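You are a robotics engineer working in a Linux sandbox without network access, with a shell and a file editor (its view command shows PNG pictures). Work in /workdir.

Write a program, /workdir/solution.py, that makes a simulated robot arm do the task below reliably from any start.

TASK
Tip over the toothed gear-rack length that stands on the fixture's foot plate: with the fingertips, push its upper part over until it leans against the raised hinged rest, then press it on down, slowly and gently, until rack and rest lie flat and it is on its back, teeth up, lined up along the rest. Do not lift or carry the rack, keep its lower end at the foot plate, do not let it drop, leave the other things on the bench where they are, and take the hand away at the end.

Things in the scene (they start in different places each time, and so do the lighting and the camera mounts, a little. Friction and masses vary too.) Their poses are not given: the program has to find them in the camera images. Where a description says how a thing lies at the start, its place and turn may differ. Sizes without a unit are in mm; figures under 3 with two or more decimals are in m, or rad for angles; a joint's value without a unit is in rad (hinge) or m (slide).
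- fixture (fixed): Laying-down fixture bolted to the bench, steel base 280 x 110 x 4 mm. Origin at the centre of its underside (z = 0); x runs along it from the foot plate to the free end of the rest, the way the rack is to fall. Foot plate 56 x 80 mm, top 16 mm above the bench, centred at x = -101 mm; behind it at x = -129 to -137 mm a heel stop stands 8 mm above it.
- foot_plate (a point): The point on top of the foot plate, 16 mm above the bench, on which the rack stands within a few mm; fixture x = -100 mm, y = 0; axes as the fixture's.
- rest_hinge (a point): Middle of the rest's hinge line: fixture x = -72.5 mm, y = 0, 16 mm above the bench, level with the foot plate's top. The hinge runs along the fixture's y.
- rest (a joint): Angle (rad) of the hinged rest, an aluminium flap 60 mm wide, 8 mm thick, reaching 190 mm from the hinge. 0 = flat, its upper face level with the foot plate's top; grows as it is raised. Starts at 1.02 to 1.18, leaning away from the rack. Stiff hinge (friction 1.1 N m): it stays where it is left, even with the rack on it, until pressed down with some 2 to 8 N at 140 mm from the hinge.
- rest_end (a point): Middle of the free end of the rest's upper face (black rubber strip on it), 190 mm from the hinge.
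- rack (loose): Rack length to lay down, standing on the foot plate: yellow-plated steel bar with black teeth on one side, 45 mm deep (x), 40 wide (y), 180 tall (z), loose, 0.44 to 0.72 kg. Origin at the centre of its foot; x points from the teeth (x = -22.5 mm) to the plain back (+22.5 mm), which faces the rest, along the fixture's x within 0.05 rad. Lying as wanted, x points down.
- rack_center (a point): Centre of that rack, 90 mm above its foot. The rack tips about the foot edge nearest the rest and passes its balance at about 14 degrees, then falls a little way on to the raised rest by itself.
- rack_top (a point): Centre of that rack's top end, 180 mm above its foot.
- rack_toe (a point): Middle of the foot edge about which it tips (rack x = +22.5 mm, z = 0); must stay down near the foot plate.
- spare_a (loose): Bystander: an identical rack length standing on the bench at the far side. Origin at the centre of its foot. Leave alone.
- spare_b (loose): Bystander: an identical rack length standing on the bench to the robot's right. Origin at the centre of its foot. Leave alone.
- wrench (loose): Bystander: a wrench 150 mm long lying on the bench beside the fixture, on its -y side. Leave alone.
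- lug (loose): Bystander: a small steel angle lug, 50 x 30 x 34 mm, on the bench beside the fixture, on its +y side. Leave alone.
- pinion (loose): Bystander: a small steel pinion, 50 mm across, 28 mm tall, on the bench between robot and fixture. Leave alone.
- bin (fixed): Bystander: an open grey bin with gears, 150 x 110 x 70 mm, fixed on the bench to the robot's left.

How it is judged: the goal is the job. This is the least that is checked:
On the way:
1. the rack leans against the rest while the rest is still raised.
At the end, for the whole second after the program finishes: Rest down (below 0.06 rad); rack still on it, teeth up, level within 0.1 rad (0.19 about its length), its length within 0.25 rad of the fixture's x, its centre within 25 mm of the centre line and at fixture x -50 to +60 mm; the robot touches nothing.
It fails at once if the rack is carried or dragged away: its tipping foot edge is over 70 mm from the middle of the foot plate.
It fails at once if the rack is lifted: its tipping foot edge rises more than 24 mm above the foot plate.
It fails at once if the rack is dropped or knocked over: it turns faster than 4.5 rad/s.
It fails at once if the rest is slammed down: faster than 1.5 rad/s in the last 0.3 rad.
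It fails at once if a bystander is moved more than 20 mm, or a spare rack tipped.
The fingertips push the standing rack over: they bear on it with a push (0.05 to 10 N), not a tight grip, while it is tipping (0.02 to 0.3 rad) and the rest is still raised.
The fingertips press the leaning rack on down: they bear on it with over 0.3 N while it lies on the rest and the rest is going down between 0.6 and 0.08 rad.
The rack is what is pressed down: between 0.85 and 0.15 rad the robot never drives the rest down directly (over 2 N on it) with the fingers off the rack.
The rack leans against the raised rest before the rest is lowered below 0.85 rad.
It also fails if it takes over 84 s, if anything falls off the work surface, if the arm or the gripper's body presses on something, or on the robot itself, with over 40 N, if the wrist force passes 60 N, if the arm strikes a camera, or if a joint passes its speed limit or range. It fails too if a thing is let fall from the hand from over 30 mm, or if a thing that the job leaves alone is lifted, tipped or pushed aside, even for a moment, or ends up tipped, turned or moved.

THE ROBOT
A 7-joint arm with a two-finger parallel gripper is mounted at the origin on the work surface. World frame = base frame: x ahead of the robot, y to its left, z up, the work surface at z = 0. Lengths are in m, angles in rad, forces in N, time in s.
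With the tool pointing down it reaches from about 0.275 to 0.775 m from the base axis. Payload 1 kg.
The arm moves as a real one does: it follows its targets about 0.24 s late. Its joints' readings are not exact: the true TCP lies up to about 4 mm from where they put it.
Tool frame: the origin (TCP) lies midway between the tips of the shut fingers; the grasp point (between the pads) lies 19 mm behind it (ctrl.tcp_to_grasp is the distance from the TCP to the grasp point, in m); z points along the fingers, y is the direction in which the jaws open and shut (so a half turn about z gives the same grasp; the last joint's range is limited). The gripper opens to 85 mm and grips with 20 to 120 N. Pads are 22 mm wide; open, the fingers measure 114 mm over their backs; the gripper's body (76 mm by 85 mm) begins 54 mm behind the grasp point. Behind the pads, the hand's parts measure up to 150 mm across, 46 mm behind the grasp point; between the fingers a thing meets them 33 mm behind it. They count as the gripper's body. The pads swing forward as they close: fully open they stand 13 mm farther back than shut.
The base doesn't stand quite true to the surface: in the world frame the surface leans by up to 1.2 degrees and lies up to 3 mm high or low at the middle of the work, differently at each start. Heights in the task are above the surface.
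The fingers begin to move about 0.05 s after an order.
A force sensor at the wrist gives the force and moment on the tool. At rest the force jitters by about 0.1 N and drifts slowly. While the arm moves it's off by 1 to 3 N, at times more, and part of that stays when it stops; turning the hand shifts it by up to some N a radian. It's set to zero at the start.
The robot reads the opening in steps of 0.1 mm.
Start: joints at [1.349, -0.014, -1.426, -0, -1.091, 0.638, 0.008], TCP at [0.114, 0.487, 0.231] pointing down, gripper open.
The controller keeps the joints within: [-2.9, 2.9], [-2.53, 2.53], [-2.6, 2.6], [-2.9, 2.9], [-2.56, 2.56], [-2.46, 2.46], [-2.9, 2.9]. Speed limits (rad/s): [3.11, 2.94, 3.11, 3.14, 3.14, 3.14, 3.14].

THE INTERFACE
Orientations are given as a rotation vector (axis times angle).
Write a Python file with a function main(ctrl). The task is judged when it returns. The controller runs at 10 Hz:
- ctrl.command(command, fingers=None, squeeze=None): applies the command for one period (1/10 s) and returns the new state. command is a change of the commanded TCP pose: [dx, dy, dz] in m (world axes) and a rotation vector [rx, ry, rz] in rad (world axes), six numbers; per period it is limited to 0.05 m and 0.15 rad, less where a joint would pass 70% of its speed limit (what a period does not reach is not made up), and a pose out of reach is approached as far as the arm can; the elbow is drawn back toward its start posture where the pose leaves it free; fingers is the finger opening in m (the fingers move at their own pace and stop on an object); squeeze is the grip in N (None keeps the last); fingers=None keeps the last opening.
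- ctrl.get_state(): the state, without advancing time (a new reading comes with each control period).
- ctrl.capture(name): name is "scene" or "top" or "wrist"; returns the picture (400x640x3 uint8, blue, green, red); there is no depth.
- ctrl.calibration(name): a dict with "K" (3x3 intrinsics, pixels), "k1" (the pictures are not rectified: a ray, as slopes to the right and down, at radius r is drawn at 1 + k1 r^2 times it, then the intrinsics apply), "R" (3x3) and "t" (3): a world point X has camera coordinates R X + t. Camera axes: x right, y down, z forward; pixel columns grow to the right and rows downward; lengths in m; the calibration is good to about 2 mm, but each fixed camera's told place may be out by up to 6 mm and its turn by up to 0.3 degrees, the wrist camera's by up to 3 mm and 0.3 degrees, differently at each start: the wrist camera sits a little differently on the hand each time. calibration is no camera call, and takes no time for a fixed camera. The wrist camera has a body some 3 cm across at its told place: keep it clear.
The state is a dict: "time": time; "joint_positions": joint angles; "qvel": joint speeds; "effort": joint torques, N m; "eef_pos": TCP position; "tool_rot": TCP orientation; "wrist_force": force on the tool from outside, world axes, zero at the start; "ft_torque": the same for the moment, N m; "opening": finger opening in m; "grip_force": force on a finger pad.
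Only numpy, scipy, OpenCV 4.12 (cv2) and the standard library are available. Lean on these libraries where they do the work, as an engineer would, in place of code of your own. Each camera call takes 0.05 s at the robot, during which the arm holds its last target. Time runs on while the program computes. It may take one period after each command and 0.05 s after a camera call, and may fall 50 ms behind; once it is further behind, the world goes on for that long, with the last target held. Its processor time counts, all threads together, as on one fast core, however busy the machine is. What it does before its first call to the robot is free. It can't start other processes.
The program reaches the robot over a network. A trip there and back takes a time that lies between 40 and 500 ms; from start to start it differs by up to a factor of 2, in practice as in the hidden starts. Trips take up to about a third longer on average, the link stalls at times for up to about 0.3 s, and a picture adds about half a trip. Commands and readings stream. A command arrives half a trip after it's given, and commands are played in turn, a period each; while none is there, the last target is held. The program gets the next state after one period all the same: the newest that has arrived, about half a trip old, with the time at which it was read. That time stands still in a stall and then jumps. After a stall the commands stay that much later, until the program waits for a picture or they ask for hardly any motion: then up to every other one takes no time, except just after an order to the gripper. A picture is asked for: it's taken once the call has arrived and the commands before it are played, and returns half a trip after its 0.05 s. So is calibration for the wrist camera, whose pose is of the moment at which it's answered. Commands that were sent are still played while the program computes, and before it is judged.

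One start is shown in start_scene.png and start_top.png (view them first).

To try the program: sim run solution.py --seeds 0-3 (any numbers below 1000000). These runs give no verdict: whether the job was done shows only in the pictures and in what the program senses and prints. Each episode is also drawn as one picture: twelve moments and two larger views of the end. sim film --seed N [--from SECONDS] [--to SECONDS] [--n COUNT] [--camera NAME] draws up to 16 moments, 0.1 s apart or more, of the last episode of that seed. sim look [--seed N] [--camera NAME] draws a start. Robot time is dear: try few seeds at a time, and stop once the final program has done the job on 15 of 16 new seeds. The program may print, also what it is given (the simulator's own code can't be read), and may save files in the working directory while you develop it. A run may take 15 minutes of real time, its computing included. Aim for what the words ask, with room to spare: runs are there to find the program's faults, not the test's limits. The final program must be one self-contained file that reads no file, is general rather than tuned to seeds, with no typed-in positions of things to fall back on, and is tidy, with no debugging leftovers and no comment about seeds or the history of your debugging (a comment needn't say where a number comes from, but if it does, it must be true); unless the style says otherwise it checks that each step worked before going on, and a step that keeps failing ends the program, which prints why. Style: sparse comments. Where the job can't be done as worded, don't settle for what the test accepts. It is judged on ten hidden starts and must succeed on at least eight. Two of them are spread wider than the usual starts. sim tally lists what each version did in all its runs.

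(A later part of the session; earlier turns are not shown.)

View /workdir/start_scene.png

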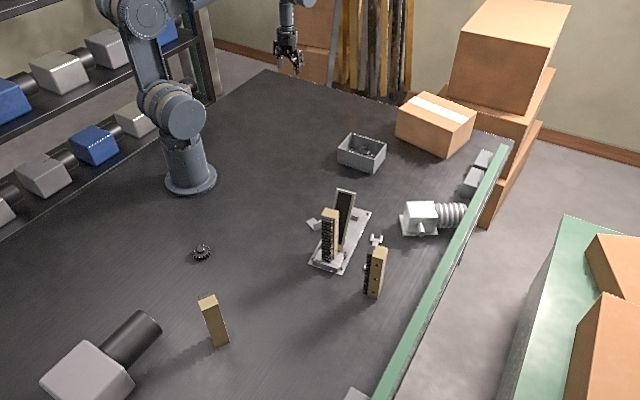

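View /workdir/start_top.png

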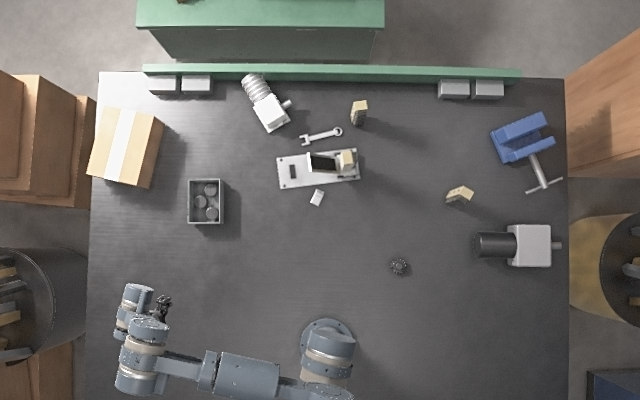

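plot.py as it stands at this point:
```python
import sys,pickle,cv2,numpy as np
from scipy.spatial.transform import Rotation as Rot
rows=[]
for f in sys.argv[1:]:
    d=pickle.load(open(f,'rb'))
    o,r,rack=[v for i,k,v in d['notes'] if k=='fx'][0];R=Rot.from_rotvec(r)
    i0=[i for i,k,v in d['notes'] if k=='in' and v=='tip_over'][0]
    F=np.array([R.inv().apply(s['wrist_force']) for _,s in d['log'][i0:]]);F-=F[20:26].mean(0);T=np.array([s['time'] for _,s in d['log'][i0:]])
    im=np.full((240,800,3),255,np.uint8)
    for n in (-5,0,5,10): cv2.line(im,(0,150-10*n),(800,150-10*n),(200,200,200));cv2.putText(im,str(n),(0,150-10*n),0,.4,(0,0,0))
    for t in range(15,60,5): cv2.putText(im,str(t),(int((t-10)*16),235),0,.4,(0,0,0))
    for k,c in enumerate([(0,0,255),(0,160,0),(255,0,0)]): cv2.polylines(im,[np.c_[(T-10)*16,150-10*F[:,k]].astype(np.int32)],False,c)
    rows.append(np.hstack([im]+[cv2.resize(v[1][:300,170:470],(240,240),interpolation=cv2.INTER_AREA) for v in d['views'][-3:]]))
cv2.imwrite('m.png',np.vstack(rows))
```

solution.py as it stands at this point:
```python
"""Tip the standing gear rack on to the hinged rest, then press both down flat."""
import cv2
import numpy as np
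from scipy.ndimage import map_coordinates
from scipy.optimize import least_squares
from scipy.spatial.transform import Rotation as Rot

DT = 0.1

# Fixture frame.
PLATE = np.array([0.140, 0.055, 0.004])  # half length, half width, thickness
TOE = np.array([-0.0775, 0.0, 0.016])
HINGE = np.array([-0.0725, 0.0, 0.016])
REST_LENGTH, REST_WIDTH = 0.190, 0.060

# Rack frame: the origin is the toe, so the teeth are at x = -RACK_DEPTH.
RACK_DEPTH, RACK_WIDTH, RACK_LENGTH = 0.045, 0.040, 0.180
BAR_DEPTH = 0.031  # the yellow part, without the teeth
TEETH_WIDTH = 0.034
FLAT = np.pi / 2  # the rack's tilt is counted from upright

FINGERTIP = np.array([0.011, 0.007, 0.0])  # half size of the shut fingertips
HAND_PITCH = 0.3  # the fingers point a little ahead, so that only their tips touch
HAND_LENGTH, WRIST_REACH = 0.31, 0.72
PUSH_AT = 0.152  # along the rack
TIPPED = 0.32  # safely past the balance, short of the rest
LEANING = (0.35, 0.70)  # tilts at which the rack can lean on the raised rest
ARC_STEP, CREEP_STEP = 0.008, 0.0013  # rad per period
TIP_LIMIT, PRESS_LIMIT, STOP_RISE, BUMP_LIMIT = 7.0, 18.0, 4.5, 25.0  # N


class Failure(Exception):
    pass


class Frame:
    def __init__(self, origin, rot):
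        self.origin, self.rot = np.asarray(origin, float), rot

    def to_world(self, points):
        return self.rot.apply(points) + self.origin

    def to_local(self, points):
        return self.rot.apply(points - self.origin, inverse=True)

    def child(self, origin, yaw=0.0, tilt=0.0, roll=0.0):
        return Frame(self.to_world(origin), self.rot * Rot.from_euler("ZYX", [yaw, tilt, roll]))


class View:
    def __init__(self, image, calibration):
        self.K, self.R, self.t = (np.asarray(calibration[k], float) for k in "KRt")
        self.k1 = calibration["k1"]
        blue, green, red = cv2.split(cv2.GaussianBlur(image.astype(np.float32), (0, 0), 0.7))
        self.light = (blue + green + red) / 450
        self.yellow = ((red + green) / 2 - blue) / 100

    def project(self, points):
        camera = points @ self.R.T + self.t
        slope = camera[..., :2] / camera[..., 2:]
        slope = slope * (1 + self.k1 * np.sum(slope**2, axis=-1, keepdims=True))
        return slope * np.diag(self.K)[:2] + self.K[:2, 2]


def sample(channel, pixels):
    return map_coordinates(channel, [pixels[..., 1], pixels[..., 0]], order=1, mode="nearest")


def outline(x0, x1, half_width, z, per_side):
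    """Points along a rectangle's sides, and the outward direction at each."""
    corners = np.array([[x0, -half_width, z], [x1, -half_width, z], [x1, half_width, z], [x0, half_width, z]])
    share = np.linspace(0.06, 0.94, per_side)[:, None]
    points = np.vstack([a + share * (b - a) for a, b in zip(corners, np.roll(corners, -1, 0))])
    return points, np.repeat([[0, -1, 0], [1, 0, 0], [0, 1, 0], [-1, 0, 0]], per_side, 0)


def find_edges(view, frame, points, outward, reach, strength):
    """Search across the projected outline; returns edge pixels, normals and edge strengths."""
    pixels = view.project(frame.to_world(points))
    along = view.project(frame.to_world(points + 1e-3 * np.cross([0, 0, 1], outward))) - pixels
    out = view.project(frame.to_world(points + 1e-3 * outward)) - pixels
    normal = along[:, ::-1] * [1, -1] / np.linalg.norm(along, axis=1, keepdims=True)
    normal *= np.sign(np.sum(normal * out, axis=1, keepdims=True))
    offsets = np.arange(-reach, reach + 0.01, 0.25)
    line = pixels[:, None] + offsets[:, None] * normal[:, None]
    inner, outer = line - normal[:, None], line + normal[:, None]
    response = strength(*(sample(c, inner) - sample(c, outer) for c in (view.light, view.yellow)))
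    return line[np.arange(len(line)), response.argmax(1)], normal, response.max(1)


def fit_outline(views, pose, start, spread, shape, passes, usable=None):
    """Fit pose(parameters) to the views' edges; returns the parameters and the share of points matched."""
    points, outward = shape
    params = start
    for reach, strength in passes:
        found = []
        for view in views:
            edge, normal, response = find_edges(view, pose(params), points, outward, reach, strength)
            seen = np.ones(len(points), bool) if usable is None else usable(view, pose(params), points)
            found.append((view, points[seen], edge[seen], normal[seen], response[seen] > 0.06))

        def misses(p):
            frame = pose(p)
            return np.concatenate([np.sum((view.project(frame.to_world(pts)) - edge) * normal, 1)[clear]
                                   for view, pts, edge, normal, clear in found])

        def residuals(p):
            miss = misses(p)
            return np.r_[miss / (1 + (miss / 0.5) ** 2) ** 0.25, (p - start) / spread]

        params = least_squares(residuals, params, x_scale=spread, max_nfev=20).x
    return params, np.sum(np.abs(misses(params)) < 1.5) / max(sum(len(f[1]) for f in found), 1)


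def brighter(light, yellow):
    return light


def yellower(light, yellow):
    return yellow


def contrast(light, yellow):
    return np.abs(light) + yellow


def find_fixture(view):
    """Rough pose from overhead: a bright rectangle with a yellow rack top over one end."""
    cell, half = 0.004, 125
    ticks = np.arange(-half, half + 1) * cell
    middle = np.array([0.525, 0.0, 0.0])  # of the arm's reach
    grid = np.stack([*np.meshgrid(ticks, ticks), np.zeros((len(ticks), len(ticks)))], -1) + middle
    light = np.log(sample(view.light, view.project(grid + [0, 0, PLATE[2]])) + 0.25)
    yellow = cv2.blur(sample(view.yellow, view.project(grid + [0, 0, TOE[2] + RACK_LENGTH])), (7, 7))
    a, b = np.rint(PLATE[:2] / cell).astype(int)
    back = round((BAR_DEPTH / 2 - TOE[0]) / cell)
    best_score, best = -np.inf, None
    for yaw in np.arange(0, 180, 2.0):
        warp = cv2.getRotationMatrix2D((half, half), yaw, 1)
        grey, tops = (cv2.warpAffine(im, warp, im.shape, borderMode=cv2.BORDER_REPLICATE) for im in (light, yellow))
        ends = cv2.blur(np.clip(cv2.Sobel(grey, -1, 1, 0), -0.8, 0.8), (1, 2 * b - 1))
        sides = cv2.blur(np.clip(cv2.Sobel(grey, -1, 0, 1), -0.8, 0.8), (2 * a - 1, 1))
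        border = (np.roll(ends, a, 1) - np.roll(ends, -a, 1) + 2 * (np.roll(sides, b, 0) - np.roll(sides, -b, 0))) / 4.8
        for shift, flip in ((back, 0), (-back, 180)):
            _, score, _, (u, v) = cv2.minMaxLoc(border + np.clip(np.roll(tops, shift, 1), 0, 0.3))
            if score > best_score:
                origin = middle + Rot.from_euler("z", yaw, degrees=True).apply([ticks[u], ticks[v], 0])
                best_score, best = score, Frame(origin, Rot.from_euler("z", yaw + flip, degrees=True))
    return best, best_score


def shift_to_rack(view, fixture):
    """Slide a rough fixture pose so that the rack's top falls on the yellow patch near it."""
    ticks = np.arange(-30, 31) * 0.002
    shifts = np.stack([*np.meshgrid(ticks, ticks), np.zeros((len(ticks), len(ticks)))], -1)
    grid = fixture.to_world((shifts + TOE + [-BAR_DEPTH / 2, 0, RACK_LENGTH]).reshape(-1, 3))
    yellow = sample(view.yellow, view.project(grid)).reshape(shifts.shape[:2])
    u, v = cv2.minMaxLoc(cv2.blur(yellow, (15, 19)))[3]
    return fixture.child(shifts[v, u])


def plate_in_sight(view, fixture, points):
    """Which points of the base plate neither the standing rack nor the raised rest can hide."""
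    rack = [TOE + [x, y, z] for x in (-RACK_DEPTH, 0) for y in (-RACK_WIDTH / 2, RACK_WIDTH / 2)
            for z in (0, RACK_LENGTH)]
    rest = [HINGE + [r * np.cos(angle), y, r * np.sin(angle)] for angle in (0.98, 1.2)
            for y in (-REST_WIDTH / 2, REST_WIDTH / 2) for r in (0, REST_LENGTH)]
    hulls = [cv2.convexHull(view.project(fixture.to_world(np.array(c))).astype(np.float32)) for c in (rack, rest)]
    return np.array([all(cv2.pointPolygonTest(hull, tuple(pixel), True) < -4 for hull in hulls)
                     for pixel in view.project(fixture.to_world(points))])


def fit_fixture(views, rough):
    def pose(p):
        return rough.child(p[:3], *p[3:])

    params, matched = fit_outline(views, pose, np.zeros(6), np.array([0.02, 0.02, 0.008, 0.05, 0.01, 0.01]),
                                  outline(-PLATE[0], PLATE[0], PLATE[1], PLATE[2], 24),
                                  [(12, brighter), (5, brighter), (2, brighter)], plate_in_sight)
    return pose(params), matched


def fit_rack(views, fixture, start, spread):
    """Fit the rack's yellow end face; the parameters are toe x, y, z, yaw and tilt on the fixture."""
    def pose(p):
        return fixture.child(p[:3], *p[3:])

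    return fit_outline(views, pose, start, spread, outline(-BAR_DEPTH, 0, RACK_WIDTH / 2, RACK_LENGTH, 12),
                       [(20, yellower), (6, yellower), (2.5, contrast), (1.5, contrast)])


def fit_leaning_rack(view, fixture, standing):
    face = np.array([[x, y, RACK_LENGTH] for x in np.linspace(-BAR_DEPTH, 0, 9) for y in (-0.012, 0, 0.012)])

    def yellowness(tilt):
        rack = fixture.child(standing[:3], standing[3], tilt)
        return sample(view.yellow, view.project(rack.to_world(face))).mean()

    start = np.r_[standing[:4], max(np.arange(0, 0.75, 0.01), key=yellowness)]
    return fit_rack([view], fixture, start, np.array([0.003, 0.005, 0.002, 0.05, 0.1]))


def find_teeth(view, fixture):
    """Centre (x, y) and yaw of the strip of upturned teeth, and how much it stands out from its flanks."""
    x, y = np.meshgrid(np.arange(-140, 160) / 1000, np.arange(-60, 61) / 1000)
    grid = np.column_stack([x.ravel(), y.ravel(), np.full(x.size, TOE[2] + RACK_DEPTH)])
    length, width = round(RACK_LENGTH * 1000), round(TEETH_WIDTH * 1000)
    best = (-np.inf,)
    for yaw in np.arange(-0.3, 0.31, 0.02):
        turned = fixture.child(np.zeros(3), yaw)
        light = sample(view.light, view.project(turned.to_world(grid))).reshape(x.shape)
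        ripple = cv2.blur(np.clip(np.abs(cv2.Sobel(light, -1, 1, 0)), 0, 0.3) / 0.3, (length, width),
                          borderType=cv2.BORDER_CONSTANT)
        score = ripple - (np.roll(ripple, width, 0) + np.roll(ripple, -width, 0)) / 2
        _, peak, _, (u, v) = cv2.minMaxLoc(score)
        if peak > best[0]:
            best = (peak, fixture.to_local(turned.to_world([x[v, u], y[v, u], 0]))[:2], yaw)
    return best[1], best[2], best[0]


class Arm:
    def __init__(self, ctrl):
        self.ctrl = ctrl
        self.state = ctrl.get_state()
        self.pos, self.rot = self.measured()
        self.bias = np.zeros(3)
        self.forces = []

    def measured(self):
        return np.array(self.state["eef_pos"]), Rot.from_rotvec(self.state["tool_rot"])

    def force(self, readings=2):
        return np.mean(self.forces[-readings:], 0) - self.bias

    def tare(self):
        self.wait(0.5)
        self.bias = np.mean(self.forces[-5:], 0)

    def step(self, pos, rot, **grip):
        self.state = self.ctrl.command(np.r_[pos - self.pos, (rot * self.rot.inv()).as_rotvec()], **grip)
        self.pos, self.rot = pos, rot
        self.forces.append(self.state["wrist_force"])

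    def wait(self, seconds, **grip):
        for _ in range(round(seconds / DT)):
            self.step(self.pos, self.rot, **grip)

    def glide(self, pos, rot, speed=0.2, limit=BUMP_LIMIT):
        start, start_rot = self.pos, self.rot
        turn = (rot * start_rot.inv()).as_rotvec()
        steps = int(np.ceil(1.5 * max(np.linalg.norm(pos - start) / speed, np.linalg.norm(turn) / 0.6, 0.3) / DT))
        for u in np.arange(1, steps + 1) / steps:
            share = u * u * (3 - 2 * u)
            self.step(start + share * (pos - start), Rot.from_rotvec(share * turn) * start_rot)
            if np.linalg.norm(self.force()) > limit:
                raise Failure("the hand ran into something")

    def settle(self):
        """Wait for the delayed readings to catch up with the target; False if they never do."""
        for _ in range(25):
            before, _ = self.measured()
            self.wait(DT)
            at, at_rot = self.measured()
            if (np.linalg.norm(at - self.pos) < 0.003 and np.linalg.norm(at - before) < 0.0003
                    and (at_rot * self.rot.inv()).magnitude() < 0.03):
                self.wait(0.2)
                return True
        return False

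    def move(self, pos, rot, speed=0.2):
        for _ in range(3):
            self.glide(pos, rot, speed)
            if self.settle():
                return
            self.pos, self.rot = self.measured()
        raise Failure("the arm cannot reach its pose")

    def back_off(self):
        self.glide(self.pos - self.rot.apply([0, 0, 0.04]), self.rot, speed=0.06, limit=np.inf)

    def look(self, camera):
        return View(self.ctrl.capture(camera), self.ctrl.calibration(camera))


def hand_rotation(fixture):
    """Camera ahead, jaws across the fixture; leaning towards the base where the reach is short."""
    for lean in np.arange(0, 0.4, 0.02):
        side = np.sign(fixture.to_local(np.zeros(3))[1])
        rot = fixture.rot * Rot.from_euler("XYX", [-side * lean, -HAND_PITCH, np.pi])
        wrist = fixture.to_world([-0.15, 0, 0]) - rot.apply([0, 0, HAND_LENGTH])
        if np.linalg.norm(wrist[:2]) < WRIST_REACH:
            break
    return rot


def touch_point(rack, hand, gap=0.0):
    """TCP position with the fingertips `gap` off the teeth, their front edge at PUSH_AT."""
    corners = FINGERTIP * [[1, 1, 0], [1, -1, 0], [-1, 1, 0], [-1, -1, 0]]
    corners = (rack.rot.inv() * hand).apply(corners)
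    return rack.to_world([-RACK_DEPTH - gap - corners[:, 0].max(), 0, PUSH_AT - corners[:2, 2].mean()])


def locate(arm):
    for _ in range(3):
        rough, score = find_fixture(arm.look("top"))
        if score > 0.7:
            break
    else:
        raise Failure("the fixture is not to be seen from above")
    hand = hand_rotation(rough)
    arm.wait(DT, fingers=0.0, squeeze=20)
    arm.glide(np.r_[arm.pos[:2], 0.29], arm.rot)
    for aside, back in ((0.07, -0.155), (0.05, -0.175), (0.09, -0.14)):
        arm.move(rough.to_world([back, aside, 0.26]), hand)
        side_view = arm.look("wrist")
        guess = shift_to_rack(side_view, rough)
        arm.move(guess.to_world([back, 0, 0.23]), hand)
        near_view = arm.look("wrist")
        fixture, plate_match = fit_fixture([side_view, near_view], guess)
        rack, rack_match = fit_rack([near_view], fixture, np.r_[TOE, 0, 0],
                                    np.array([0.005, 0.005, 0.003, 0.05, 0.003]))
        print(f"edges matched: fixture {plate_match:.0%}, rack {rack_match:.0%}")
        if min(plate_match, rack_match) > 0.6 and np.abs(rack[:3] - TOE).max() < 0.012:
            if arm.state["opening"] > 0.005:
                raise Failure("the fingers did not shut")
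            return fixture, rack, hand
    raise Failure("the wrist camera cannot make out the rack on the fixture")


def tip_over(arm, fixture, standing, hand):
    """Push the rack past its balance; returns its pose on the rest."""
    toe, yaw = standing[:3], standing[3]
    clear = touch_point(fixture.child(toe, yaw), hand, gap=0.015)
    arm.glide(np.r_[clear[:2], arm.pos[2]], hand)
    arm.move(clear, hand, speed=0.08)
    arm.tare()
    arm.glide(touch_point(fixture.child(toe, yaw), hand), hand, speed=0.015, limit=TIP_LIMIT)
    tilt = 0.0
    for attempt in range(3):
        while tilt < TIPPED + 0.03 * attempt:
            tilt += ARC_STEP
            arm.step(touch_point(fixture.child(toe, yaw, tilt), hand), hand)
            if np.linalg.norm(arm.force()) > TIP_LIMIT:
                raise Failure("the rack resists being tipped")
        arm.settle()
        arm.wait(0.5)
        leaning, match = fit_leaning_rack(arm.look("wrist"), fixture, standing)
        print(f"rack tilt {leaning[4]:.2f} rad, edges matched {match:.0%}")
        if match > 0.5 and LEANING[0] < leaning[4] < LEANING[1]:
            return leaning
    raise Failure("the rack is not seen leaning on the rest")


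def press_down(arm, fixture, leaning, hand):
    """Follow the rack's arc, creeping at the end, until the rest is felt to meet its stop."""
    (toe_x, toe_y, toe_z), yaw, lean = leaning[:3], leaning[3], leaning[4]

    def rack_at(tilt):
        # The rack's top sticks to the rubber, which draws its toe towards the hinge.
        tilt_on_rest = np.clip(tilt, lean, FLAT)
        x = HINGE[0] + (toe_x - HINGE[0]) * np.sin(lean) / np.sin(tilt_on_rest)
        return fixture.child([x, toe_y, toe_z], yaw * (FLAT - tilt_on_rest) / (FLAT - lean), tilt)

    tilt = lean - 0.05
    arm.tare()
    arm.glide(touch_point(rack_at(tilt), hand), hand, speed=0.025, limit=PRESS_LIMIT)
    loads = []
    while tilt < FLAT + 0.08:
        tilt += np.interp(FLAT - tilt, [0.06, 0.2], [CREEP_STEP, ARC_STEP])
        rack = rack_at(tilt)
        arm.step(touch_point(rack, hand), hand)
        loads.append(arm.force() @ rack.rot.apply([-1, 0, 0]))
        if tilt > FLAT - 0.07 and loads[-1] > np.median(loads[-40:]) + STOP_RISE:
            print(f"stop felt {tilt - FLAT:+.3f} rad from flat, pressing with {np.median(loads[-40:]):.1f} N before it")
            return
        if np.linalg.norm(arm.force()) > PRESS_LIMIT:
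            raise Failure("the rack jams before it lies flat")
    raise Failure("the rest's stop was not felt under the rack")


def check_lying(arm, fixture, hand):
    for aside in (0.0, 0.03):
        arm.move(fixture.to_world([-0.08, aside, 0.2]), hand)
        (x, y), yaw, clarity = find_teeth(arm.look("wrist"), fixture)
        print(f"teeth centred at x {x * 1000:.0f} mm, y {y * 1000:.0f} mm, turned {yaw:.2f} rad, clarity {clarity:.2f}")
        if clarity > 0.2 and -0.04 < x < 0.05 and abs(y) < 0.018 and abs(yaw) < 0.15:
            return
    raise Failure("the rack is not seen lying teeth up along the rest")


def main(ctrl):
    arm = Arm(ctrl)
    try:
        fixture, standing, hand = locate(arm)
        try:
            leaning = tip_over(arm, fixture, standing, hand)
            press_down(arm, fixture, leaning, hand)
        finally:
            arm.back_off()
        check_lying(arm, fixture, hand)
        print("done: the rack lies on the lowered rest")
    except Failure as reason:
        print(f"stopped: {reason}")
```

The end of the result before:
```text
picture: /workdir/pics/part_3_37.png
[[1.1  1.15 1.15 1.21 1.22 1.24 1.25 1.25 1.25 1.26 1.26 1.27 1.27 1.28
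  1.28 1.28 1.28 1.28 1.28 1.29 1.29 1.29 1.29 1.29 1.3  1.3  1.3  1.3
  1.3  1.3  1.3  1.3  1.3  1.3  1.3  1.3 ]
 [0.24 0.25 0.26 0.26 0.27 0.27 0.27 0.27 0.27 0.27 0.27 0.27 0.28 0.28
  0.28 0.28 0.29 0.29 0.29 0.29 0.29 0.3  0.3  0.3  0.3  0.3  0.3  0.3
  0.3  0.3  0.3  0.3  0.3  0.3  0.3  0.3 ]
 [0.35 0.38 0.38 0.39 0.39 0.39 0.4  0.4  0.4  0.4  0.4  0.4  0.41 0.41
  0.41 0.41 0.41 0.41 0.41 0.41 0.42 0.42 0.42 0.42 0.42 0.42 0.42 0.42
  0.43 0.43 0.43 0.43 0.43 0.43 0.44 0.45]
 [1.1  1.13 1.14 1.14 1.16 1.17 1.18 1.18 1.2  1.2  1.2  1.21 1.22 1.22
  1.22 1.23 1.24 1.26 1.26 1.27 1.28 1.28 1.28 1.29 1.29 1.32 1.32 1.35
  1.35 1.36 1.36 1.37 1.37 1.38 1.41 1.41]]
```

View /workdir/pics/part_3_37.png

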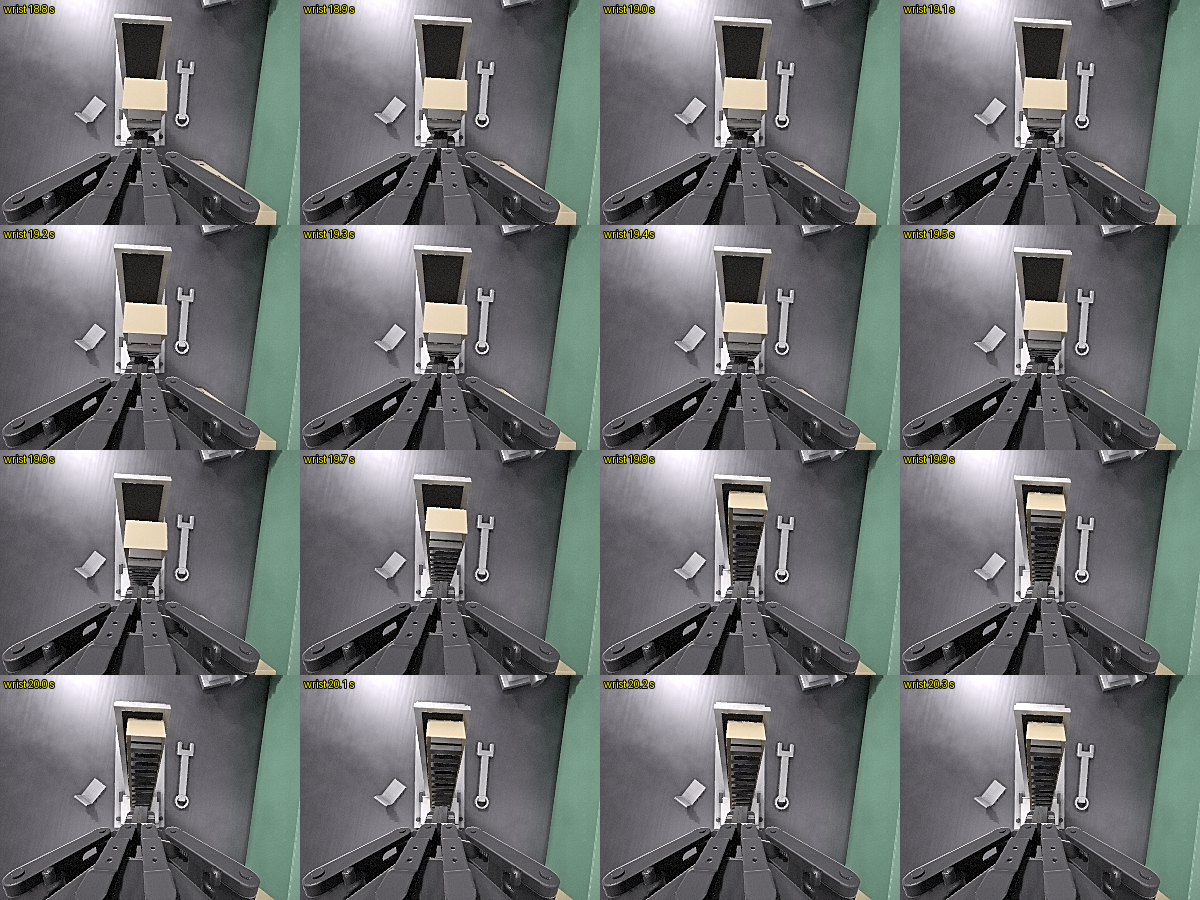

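```bash
cd /workdir; python3 - <<'E'
s=open('solution.py').read()
def rep(a,b):
    global s
    assert s.count(a)==1,a
    s=s.replace(a,b)
rep('''        start, start_rot = self.pos, self.rot
        turn = (rot * start_rot.inv()).as_rotvec()
        steps = int(np.ceil(1.5 * max(np.linalg.norm(pos - start) / speed, np.linalg.norm(turn) / 0.6, 0.3) / DT))
        for u in np.arange(1, steps + 1) / steps:
            share = u * u * (3 - 2 * u)
            self.step(start + share * (pos - start), Rot.from_rotvec(share * turn) * start_rot)
''','''        """Ease to a pose, swinging round the base rather than cutting past it."""
        start, end = (np.array([np.hypot(x, y), np.arctan2(y, x), z]) for x, y, z in (self.pos, pos))
        start_rot = self.rot
        turn = (rot * start_rot.inv()).as_rotvec()
        seconds = 1.5 * max(np.linalg.norm(pos - self.pos) / speed, np.linalg.norm(turn) / 0.6, 0.3)
        for u in np.linspace(0, 1, int(seconds / DT) + 2)[1:]:
            share = u * u * (3 - 2 * u)
            radius, bearing, z = start + share * (end - start)
            self.step(np.array([radius * np.cos(bearing), radius * np.sin(bearing), z]),
                      Rot.from_rotvec(share * turn) * start_rot)
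''')
rep("    middle = np.array([0.525, 0.0, 0.0])  # of the arm's reach\n","    middle = np.array([MID_REACH, 0.0, 0.0])\n")
rep("HAND_LENGTH, WRIST_REACH = 0.31, 0.72\n","HAND_LENGTH, WRIST_REACH, MID_REACH = 0.31, 0.72, 0.525\n")
rep("7.0, 18.0, 4.5, 25.0","8.0, 18.0, 4.5, 25.0")
rep('''        arm.move(rough.to_world([back, aside, 0.26]), hand)
''','''        spots = rough.to_world([[back, aside, 0.26], [back, -aside, 0.26]])
        arm.move(min(spots, key=lambda spot: abs(np.hypot(*spot[:2]) - MID_REACH)), hand)
''')
rep('''    for lean in np.arange(0, 0.4, 0.02):
        side = np.sign(fixture.to_local(np.zeros(3))[1])
''','''    side = np.sign(fixture.to_local(np.zeros(3))[1])
    for lean in np.arange(0, 0.4, 0.02):
''')
rep('''    while tilt < FLAT + 0.08:''','''    while tilt < FLAT + 0.1:''')
rep('''        loads.append(arm.force() @ rack.rot.apply([-1, 0, 0]))
        if tilt > FLAT - 0.07 and loads[-1] > np.median(loads[-40:]) + STOP_RISE:
            print(f"stop felt {tilt - FLAT:+.3f} rad from flat, pressing with {np.median(loads[-40:]):.1f} N before it")
            return
''','''        normal = rack.rot.apply([-1, 0, 0])
        loads.append(arm.force() @ normal)
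        usual = np.median(loads[-40:])
        if tilt > FLAT - 0.07 and loads[-1] > usual + STOP_RISE:
            arm.wait(0.6)
            if arm.force() @ normal > usual + STOP_RISE:
                print(f"stop felt {tilt - FLAT:+.3f} rad from flat, after pressing with {usual:.1f} N")
                return
''')
rep("clarity > 0.2 ","clarity > 0.25 ")
rep('''    def force(self, readings=2):
        return np.mean(self.forces[-readings:], 0) - self.bias''','''    def force(self):
        return np.mean(self.forces[-2:], 0) - self.bias''')
open('solution.py','w').write(s)
E
(cat solution.py rec.py; echo "TAG='c'") > dev.py; sim run dev.py --seeds 26,28; python3 plot.py data/r_c_*
```

View /workdir/m.png

```text
seed 26: ran (53.29 s, 0.28 s of it while the program computed)
  peaks (forces smoothed over 0.04 s; joint_speed as a share of its limit): {'wrist_N': 16.74, 'joint_speed': 0.18}
  printed:
    edges matched: fixture 100%, rack 92%
    [ 0.469 -0.159 -0.003] [-0.075  -0.0012  0.0169 -0.0287  0.0004]
    rack tilt 0.51 rad, edges matched 98%
    [-0.0781 -0.0016  0.0189 -0.0196  0.5075]
    stop felt +0.031 rad from flat, after pressing with 4.4 N
    teeth centred at x 11 mm, y 0 mm, turned 0.00 rad, clarity 0.56
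    done: the rack lies on the lowered rest
    /workdir/data/r_c_55be047b.pkl
seed 28: ran (49.02 s, 0.28 s of it while the program computed)
  peaks (forces smoothed over 0.04 s; joint_speed as a share of its limit): {'wrist_N': 15.38, 'joint_speed': 0.17}
  printed:
    edges matched: fixture 100%, rack 100%
    [0.518 0.156 0.003] [-0.0807  0.003   0.012   0.0508 -0.0001]
    rack tilt 0.51 rad, edges matched 100%
    [-0.0811  0.0025  0.0153  0.022   0.5132]
    stop felt +0.011 rad from flat, after pressing with 2.9 N
    teeth centred at x 14 mm, y 1 mm, turned 0.00 rad, clarity 0.51
    done: the rack lies on the lowered rest
    /workdir/data/r_c_af663e7d.pkl
seed 26 drawn, picture: /workdir/pics/film_10_26.png
seed 28 drawn, picture: /workdir/pics/film_10_28.png
2 run
```

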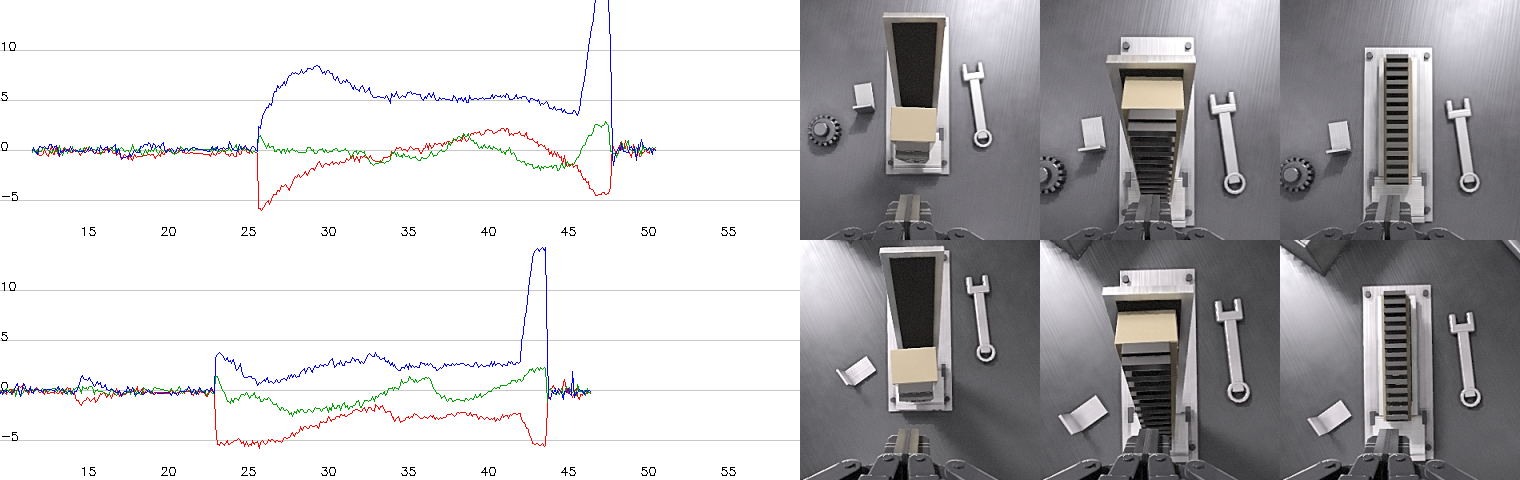

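```bash
cd /workdir; sed -i 's/ARC_STEP, CREEP_STEP = 0.008, 0.0013/ARC_STEP, CREEP_STEP = 0.008, 0.001/; s/8.0, 18.0, 4.5, 25.0/8.0, 18.0, 4.0, 25.0/' solution.py; cat solution.py; sim run solution.py --seeds 5001-5004
```

```text
"""Tip the standing gear rack on to the hinged rest, then press both down flat."""
import cv2
import numpy as np
from scipy.ndimage import map_coordinates
from scipy.optimize import least_squares
from scipy.spatial.transform import Rotation as Rot

DT = 0.1

# Fixture frame.
PLATE = np.array([0.140, 0.055, 0.004])  # half length, half width, thickness
TOE = np.array([-0.0775, 0.0, 0.016])
HINGE = np.array([-0.0725, 0.0, 0.016])
REST_LENGTH, REST_WIDTH = 0.190, 0.060

# Rack frame: the origin is the toe, so the teeth are at x = -RACK_DEPTH.
RACK_DEPTH, RACK_WIDTH, RACK_LENGTH = 0.045, 0.040, 0.180
BAR_DEPTH = 0.031  # the yellow part, without the teeth
TEETH_WIDTH = 0.034
FLAT = np.pi / 2  # the rack's tilt is counted from upright

FINGERTIP = np.array([0.011, 0.007, 0.0])  # half size of the shut fingertips
HAND_PITCH = 0.3  # the fingers point a little ahead, so that only their tips touch
HAND_LENGTH, WRIST_REACH, MID_REACH = 0.31, 0.72, 0.525
PUSH_AT = 0.152  # along the rack
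TIPPED = 0.32  # safely past the balance, short of the rest
LEANING = (0.35, 0.70)  # tilts at which the rack can lean on the raised rest
ARC_STEP, CREEP_STEP = 0.008, 0.001  # rad per period
TIP_LIMIT, PRESS_LIMIT, STOP_RISE, BUMP_LIMIT = 8.0, 18.0, 4.0, 25.0  # N


class Failure(Exception):
    pass


class Frame:
    def __init__(self, origin, rot):
        self.origin, self.rot = np.asarray(origin, float), rot

    def to_world(self, points):
        return self.rot.apply(points) + self.origin

    def to_local(self, points):
        return self.rot.apply(points - self.origin, inverse=True)

    def child(self, origin, yaw=0.0, tilt=0.0, roll=0.0):
        return Frame(self.to_world(origin), self.rot * Rot.from_euler("ZYX", [yaw, tilt, roll]))


class View:
    def __init__(self, image, calibration):
        self.K, self.R, self.t = (np.asarray(calibration[k], float) for k in "KRt")
        self.k1 = calibration["k1"]
        blue, green, red = cv2.split(cv2.GaussianBlur(image.astype(np.float32), (0, 0), 0.7))
        self.light = (blue + green + red) / 450
        self.yellow = ((red + green) / 2 - blue) / 100

    def project(self, points):
        camera = points @ self.R.T + self.t
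        slope = camera[..., :2] / camera[..., 2:]
        slope = slope * (1 + self.k1 * np.sum(slope**2, axis=-1, keepdims=True))
        return slope * np.diag(self.K)[:2] + self.K[:2, 2]


def sample(channel, pixels):
    return map_coordinates(channel, [pixels[..., 1], pixels[..., 0]], order=1, mode="nearest")


def outline(x0, x1, half_width, z, per_side):
    """Points along a rectangle's sides, and the outward direction at each."""
    corners = np.array([[x0, -half_width, z], [x1, -half_width, z], [x1, half_width, z], [x0, half_width, z]])
    share = np.linspace(0.06, 0.94, per_side)[:, None]
    points = np.vstack([a + share * (b - a) for a, b in zip(corners, np.roll(corners, -1, 0))])
    return points, np.repeat([[0, -1, 0], [1, 0, 0], [0, 1, 0], [-1, 0, 0]], per_side, 0)


def find_edges(view, frame, points, outward, reach, strength):
    """Search across the projected outline; returns edge pixels, normals and edge strengths."""
    pixels = view.project(frame.to_world(points))
    along = view.project(frame.to_world(points + 1e-3 * np.cross([0, 0, 1], outward))) - pixels
    out = view.project(frame.to_world(points + 1e-3 * outward)) - pixels
    normal = along[:, ::-1] * [1, -1] / np.linalg.norm(along, axis=1, keepdims=True)
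    normal *= np.sign(np.sum(normal * out, axis=1, keepdims=True))
    offsets = np.arange(-reach, reach + 0.01, 0.25)
    line = pixels[:, None] + offsets[:, None] * normal[:, None]
    inner, outer = line - normal[:, None], line + normal[:, None]
    response = strength(*(sample(c, inner) - sample(c, outer) for c in (view.light, view.yellow)))
    return line[np.arange(len(line)), response.argmax(1)], normal, response.max(1)


def fit_outline(views, pose, start, spread, shape, passes, usable=None):
    """Fit pose(parameters) to the views' edges; returns the parameters and the share of points matched."""
    points, outward = shape
    params = start
    for reach, strength in passes:
        found = []
        for view in views:
            edge, normal, response = find_edges(view, pose(params), points, outward, reach, strength)
            seen = np.ones(len(points), bool) if usable is None else usable(view, pose(params), points)
            found.append((view, points[seen], edge[seen], normal[seen], response[seen] > 0.06))

        def misses(p):
            frame = pose(p)
            return np.concatenate([np.sum((view.project(frame.to_world(pts)) - edge) * normal, 1)[clear]
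                                   for view, pts, edge, normal, clear in found])

        def residuals(p):
            miss = misses(p)
            return np.r_[miss / (1 + (miss / 0.5) ** 2) ** 0.25, (p - start) / spread]

        params = least_squares(residuals, params, x_scale=spread, max_nfev=20).x
    return params, np.sum(np.abs(misses(params)) < 1.5) / max(sum(len(f[1]) for f in found), 1)


def brighter(light, yellow):
    return light


def yellower(light, yellow):
    return yellow


def contrast(light, yellow):
    return np.abs(light) + yellow


def find_fixture(view):
    """Rough pose from overhead: a bright rectangle with a yellow rack top over one end."""
    cell, half = 0.004, 125
    ticks = np.arange(-half, half + 1) * cell
    middle = np.array([MID_REACH, 0.0, 0.0])
    grid = np.stack([*np.meshgrid(ticks, ticks), np.zeros((len(ticks), len(ticks)))], -1) + middle
    light = np.log(sample(view.light, view.project(grid + [0, 0, PLATE[2]])) + 0.25)
    yellow = cv2.blur(sample(view.yellow, view.project(grid + [0, 0, TOE[2] + RACK_LENGTH])), (7, 7))
    a, b = np.rint(PLATE[:2] / cell).astype(int)
    back = round((BAR_DEPTH / 2 - TOE[0]) / cell)
    best_score, best = -np.inf, None
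    for yaw in np.arange(0, 180, 2.0):
        warp = cv2.getRotationMatrix2D((half, half), yaw, 1)
        grey, tops = (cv2.warpAffine(im, warp, im.shape, borderMode=cv2.BORDER_REPLICATE) for im in (light, yellow))
        ends = cv2.blur(np.clip(cv2.Sobel(grey, -1, 1, 0), -0.8, 0.8), (1, 2 * b - 1))
        sides = cv2.blur(np.clip(cv2.Sobel(grey, -1, 0, 1), -0.8, 0.8), (2 * a - 1, 1))
        border = (np.roll(ends, a, 1) - np.roll(ends, -a, 1) + 2 * (np.roll(sides, b, 0) - np.roll(sides, -b, 0))) / 4.8
        for shift, flip in ((back, 0), (-back, 180)):
            _, score, _, (u, v) = cv2.minMaxLoc(border + np.clip(np.roll(tops, shift, 1), 0, 0.3))
            if score > best_score:
                origin = middle + Rot.from_euler("z", yaw, degrees=True).apply([ticks[u], ticks[v], 0])
                best_score, best = score, Frame(origin, Rot.from_euler("z", yaw + flip, degrees=True))
    return best, best_score


def shift_to_rack(view, fixture):
    """Slide a rough fixture pose so that the rack's top falls on the yellow patch near it."""
    ticks = np.arange(-30, 31) * 0.002
    shifts = np.stack([*np.meshgrid(ticks, ticks), np.zeros((len(ticks), len(ticks)))], -1)
    grid = fixture.to_world((shifts + TOE + [-BAR_DEPTH / 2, 0, RACK_LENGTH]).reshape(-1, 3))
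    yellow = sample(view.yellow, view.project(grid)).reshape(shifts.shape[:2])
    u, v = cv2.minMaxLoc(cv2.blur(yellow, (15, 19)))[3]
    return fixture.child(shifts[v, u])


def plate_in_sight(view, fixture, points):
    """Which points of the base plate neither the standing rack nor the raised rest can hide."""
    rack = [TOE + [x, y, z] for x in (-RACK_DEPTH, 0) for y in (-RACK_WIDTH / 2, RACK_WIDTH / 2)
            for z in (0, RACK_LENGTH)]
    rest = [HINGE + [r * np.cos(angle), y, r * np.sin(angle)] for angle in (0.98, 1.2)
            for y in (-REST_WIDTH / 2, REST_WIDTH / 2) for r in (0, REST_LENGTH)]
    hulls = [cv2.convexHull(view.project(fixture.to_world(np.array(c))).astype(np.float32)) for c in (rack, rest)]
    return np.array([all(cv2.pointPolygonTest(hull, tuple(pixel), True) < -4 for hull in hulls)
                     for pixel in view.project(fixture.to_world(points))])


def fit_fixture(views, rough):
    def pose(p):
        return rough.child(p[:3], *p[3:])

    params, matched = fit_outline(views, pose, np.zeros(6), np.array([0.02, 0.02, 0.008, 0.05, 0.01, 0.01]),
                                  outline(-PLATE[0], PLATE[0], PLATE[1], PLATE[2], 24),
                                  [(12, brighter), (5, brighter), (2, brighter)], plate_in_sight)
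    return pose(params), matched


def fit_rack(views, fixture, start, spread):
    """Fit the rack's yellow end face; the parameters are toe x, y, z, yaw and tilt on the fixture."""
    def pose(p):
        return fixture.child(p[:3], *p[3:])

    return fit_outline(views, pose, start, spread, outline(-BAR_DEPTH, 0, RACK_WIDTH / 2, RACK_LENGTH, 12),
                       [(20, yellower), (6, yellower), (2.5, contrast), (1.5, contrast)])


def fit_leaning_rack(view, fixture, standing):
    face = np.array([[x, y, RACK_LENGTH] for x in np.linspace(-BAR_DEPTH, 0, 9) for y in (-0.012, 0, 0.012)])

    def yellowness(tilt):
        rack = fixture.child(standing[:3], standing[3], tilt)
        return sample(view.yellow, view.project(rack.to_world(face))).mean()

    start = np.r_[standing[:4], max(np.arange(0, 0.75, 0.01), key=yellowness)]
    return fit_rack([view], fixture, start, np.array([0.003, 0.005, 0.002, 0.05, 0.1]))


def find_teeth(view, fixture):
    """Centre (x, y) and yaw of the strip of upturned teeth, and how much it stands out from its flanks."""
    x, y = np.meshgrid(np.arange(-140, 160) / 1000, np.arange(-60, 61) / 1000)
    grid = np.column_stack([x.ravel(), y.ravel(), np.full(x.size, TOE[2] + RACK_DEPTH)])
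    length, width = round(RACK_LENGTH * 1000), round(TEETH_WIDTH * 1000)
    best = (-np.inf,)
    for yaw in np.arange(-0.3, 0.31, 0.02):
        turned = fixture.child(np.zeros(3), yaw)
        light = sample(view.light, view.project(turned.to_world(grid))).reshape(x.shape)
        ripple = cv2.blur(np.clip(np.abs(cv2.Sobel(light, -1, 1, 0)), 0, 0.3) / 0.3, (length, width),
                          borderType=cv2.BORDER_CONSTANT)
        score = ripple - (np.roll(ripple, width, 0) + np.roll(ripple, -width, 0)) / 2
        _, peak, _, (u, v) = cv2.minMaxLoc(score)
        if peak > best[0]:
            best = (peak, fixture.to_local(turned.to_world([x[v, u], y[v, u], 0]))[:2], yaw)
    return best[1], best[2], best[0]


class Arm:
    def __init__(self, ctrl):
        self.ctrl = ctrl
        self.state = ctrl.get_state()
        self.pos, self.rot = self.measured()
        self.bias = np.zeros(3)
        self.forces = []

    def measured(self):
        return np.array(self.state["eef_pos"]), Rot.from_rotvec(self.state["tool_rot"])

    def force(self):
        return np.mean(self.forces[-2:], 0) - self.bias

    def tare(self):
        self.wait(0.5)
        self.bias = np.mean(self.forces[-5:], 0)

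    def step(self, pos, rot, **grip):
        self.state = self.ctrl.command(np.r_[pos - self.pos, (rot * self.rot.inv()).as_rotvec()], **grip)
        self.pos, self.rot = pos, rot
        self.forces.append(self.state["wrist_force"])

    def wait(self, seconds, **grip):
        for _ in range(round(seconds / DT)):
            self.step(self.pos, self.rot, **grip)

    def glide(self, pos, rot, speed=0.2, limit=BUMP_LIMIT):
        """Ease to a pose, swinging round the base rather than cutting past it."""
        start, end = (np.array([np.hypot(x, y), np.arctan2(y, x), z]) for x, y, z in (self.pos, pos))
        start_rot = self.rot
        turn = (rot * start_rot.inv()).as_rotvec()
        seconds = 1.5 * max(np.linalg.norm(pos - self.pos) / speed, np.linalg.norm(turn) / 0.6, 0.3)
        for u in np.linspace(0, 1, int(seconds / DT) + 2)[1:]:
            share = u * u * (3 - 2 * u)
            radius, bearing, z = start + share * (end - start)
            self.step(np.array([radius * np.cos(bearing), radius * np.sin(bearing), z]),
                      Rot.from_rotvec(share * turn) * start_rot)
            if np.linalg.norm(self.force()) > limit:
                raise Failure("the hand ran into something")

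    def settle(self):
        """Wait for the delayed readings to catch up with the target; False if they never do."""
        for _ in range(25):
            before, _ = self.measured()
            self.wait(DT)
            at, at_rot = self.measured()
            if (np.linalg.norm(at - self.pos) < 0.003 and np.linalg.norm(at - before) < 0.0003
                    and (at_rot * self.rot.inv()).magnitude() < 0.03):
                self.wait(0.2)
                return True
        return False

    def move(self, pos, rot, speed=0.2):
        for _ in range(3):
            self.glide(pos, rot, speed)
            if self.settle():
                return
            self.pos, self.rot = self.measured()
        raise Failure("the arm cannot reach its pose")

    def back_off(self):
        self.glide(self.pos - self.rot.apply([0, 0, 0.04]), self.rot, speed=0.06, limit=np.inf)

    def look(self, camera):
        return View(self.ctrl.capture(camera), self.ctrl.calibration(camera))


def hand_rotation(fixture):
    """Camera ahead, jaws across the fixture; leaning towards the base where the reach is short."""
    side = np.sign(fixture.to_local(np.zeros(3))[1])
    for lean in np.arange(0, 0.4, 0.02):
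        rot = fixture.rot * Rot.from_euler("XYX", [-side * lean, -HAND_PITCH, np.pi])
        wrist = fixture.to_world([-0.15, 0, 0]) - rot.apply([0, 0, HAND_LENGTH])
        if np.linalg.norm(wrist[:2]) < WRIST_REACH:
            break
    return rot


def touch_point(rack, hand, gap=0.0):
    """TCP position with the fingertips `gap` off the teeth, their front edge at PUSH_AT."""
    corners = FINGERTIP * [[1, 1, 0], [1, -1, 0], [-1, 1, 0], [-1, -1, 0]]
    corners = (rack.rot.inv() * hand).apply(corners)
    return rack.to_world([-RACK_DEPTH - gap - corners[:, 0].max(), 0, PUSH_AT - corners[:2, 2].mean()])


def locate(arm):
    for _ in range(3):
        rough, score = find_fixture(arm.look("top"))
        if score > 0.7:
            break
    else:
        raise Failure("the fixture is not to be seen from above")
    hand = hand_rotation(rough)
    arm.wait(DT, fingers=0.0, squeeze=20)
    arm.glide(np.r_[arm.pos[:2], 0.29], arm.rot)
    for aside, back in ((0.07, -0.155), (0.05, -0.175), (0.09, -0.14)):
        spots = rough.to_world([[back, aside, 0.26], [back, -aside, 0.26]])
        arm.move(min(spots, key=lambda spot: abs(np.hypot(*spot[:2]) - MID_REACH)), hand)
        side_view = arm.look("wrist")
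        guess = shift_to_rack(side_view, rough)
        arm.move(guess.to_world([back, 0, 0.23]), hand)
        near_view = arm.look("wrist")
        fixture, plate_match = fit_fixture([side_view, near_view], guess)
        rack, rack_match = fit_rack([near_view], fixture, np.r_[TOE, 0, 0],
                                    np.array([0.005, 0.005, 0.003, 0.05, 0.003]))
        print(f"edges matched: fixture {plate_match:.0%}, rack {rack_match:.0%}")
        if min(plate_match, rack_match) > 0.6 and np.abs(rack[:3] - TOE).max() < 0.012:
            if arm.state["opening"] > 0.005:
                raise Failure("the fingers did not shut")
            return fixture, rack, hand
    raise Failure("the wrist camera cannot make out the rack on the fixture")


def tip_over(arm, fixture, standing, hand):
    """Push the rack past its balance; returns its pose on the rest."""
    toe, yaw = standing[:3], standing[3]
    clear = touch_point(fixture.child(toe, yaw), hand, gap=0.015)
    arm.glide(np.r_[clear[:2], arm.pos[2]], hand)
    arm.move(clear, hand, speed=0.08)
    arm.tare()
    arm.glide(touch_point(fixture.child(toe, yaw), hand), hand, speed=0.015, limit=TIP_LIMIT)
    tilt = 0.0
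    for attempt in range(3):
        while tilt < TIPPED + 0.03 * attempt:
            tilt += ARC_STEP
            arm.step(touch_point(fixture.child(toe, yaw, tilt), hand), hand)
            if np.linalg.norm(arm.force()) > TIP_LIMIT:
                raise Failure("the rack resists being tipped")
        arm.settle()
        arm.wait(0.5)
        leaning, match = fit_leaning_rack(arm.look("wrist"), fixture, standing)
        print(f"rack tilt {leaning[4]:.2f} rad, edges matched {match:.0%}")
        if match > 0.5 and LEANING[0] < leaning[4] < LEANING[1]:
            return leaning
    raise Failure("the rack is not seen leaning on the rest")


def press_down(arm, fixture, leaning, hand):
    """Follow the rack's arc, creeping at the end, until the rest is felt to meet its stop."""
    (toe_x, toe_y, toe_z), yaw, lean = leaning[:3], leaning[3], leaning[4]

    def rack_at(tilt):
        # The rack's top sticks to the rubber, which draws its toe towards the hinge.
        tilt_on_rest = np.clip(tilt, lean, FLAT)
        x = HINGE[0] + (toe_x - HINGE[0]) * np.sin(lean) / np.sin(tilt_on_rest)
        return fixture.child([x, toe_y, toe_z], yaw * (FLAT - tilt_on_rest) / (FLAT - lean), tilt)

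    tilt = lean - 0.05
    arm.tare()
    arm.glide(touch_point(rack_at(tilt), hand), hand, speed=0.025, limit=PRESS_LIMIT)
    loads = []
    while tilt < FLAT + 0.1:
        tilt += np.interp(FLAT - tilt, [0.06, 0.2], [CREEP_STEP, ARC_STEP])
        rack = rack_at(tilt)
        arm.step(touch_point(rack, hand), hand)
        normal = rack.rot.apply([-1, 0, 0])
        loads.append(arm.force() @ normal)
        usual = np.median(loads[-40:])
        if tilt > FLAT - 0.07 and loads[-1] > usual + STOP_RISE:
            arm.wait(0.6)
            if arm.force() @ normal > usual + STOP_RISE:
                print(f"stop felt {tilt - FLAT:+.3f} rad from flat, after pressing with {usual:.1f} N")
                return
        if np.linalg.norm(arm.force()) > PRESS_LIMIT:
            raise Failure("the rack jams before it lies flat")
    raise Failure("the rest's stop was not felt under the rack")


def check_lying(arm, fixture, hand):
    for aside in (0.0, 0.03):
        arm.move(fixture.to_world([-0.08, aside, 0.2]), hand)
        (x, y), yaw, clarity = find_teeth(arm.look("wrist"), fixture)
        print(f"teeth centred at x {x * 1000:.0f} mm, y {y * 1000:.0f} mm, turned {yaw:.2f} rad, clarity {clarity:.2f}")
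        if clarity > 0.25 and -0.04 < x < 0.05 and abs(y) < 0.018 and abs(yaw) < 0.15:
            return
    raise Failure("the rack is not seen lying teeth up along the rest")


def main(ctrl):
    arm = Arm(ctrl)
    try:
        fixture, standing, hand = locate(arm)
        try:
            leaning = tip_over(arm, fixture, standing, hand)
            press_down(arm, fixture, leaning, hand)
        finally:
            arm.back_off()
        check_lying(arm, fixture, hand)
        print("done: the rack lies on the lowered rest")
    except Failure as reason:
        print(f"stopped: {reason}")
seed 5001: ran (51.83 s, 0.26 s of it while the program computed)
  peaks (forces smoothed over 0.04 s; joint_speed as a share of its limit): {'wrist_N': 12.34, 'joint_speed': 0.18}
  printed:
    edges matched: fixture 100%, rack 81%
    rack tilt 0.56 rad, edges matched 100%
    stop felt +0.003 rad from flat, after pressing with 3.4 N
    teeth centred at x 13 mm, y 2 mm, turned 0.00 rad, clarity 0.52
    done: the rack lies on the lowered rest
seed 5002: ran (52.04 s, 0.25 s of it while the program computed)
  peaks (forces smoothed over 0.04 s; joint_speed as a share of its limit): {'wrist_N': 13.08, 'joint_speed': 0.17}
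  printed:
    edges matched: fixture 100%, rack 90%
    rack tilt 0.47 rad, edges matched 100%
    stop felt +0.005 rad from flat, after pressing with 3.6 N
    teeth centred at x 12 mm, y -2 mm, turned 0.00 rad, clarity 0.55
    done: the rack lies on the lowered rest
seed 5003: ran (51.68 s, 0.25 s of it while the program computed)
  peaks (forces smoothed over 0.04 s; joint_speed as a share of its limit): {'wrist_N': 9.98, 'joint_speed': 0.18}
  printed:
    edges matched: fixture 100%, rack 100%
    rack tilt 0.48 rad, edges matched 100%
    stop felt +0.014 rad from flat, after pressing with 2.1 N
    teeth centred at x 11 mm, y 1 mm, turned 0.00 rad, clarity 0.48
    done: the rack lies on the lowered rest
seed 5004: ran (53.27 s, 0.25 s of it while the program computed)
  peaks (forces smoothed over 0.04 s; joint_speed as a share of its limit): {'wrist_N': 12.88, 'joint_speed': 0.18}
  printed:
    edges matched: fixture 99%, rack 98%
    rack tilt 0.60 rad, edges matched 100%
    stop felt +0.032 rad from flat, after pressing with 3.6 N
    teeth centred at x 11 mm, y 2 mm, turned 0.00 rad, clarity 0.65
    done: the rack lies on the lowered rest
seed 5001 drawn, picture: /workdir/pics/film_14_5001.png
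seed 5002 drawn, picture: /workdir/pics/film_14_5002.png
seed 5003 drawn, picture: /workdir/pics/film_14_5003.png
seed 5004 drawn, picture: /workdir/pics/film_14_5004.png
4 run
```

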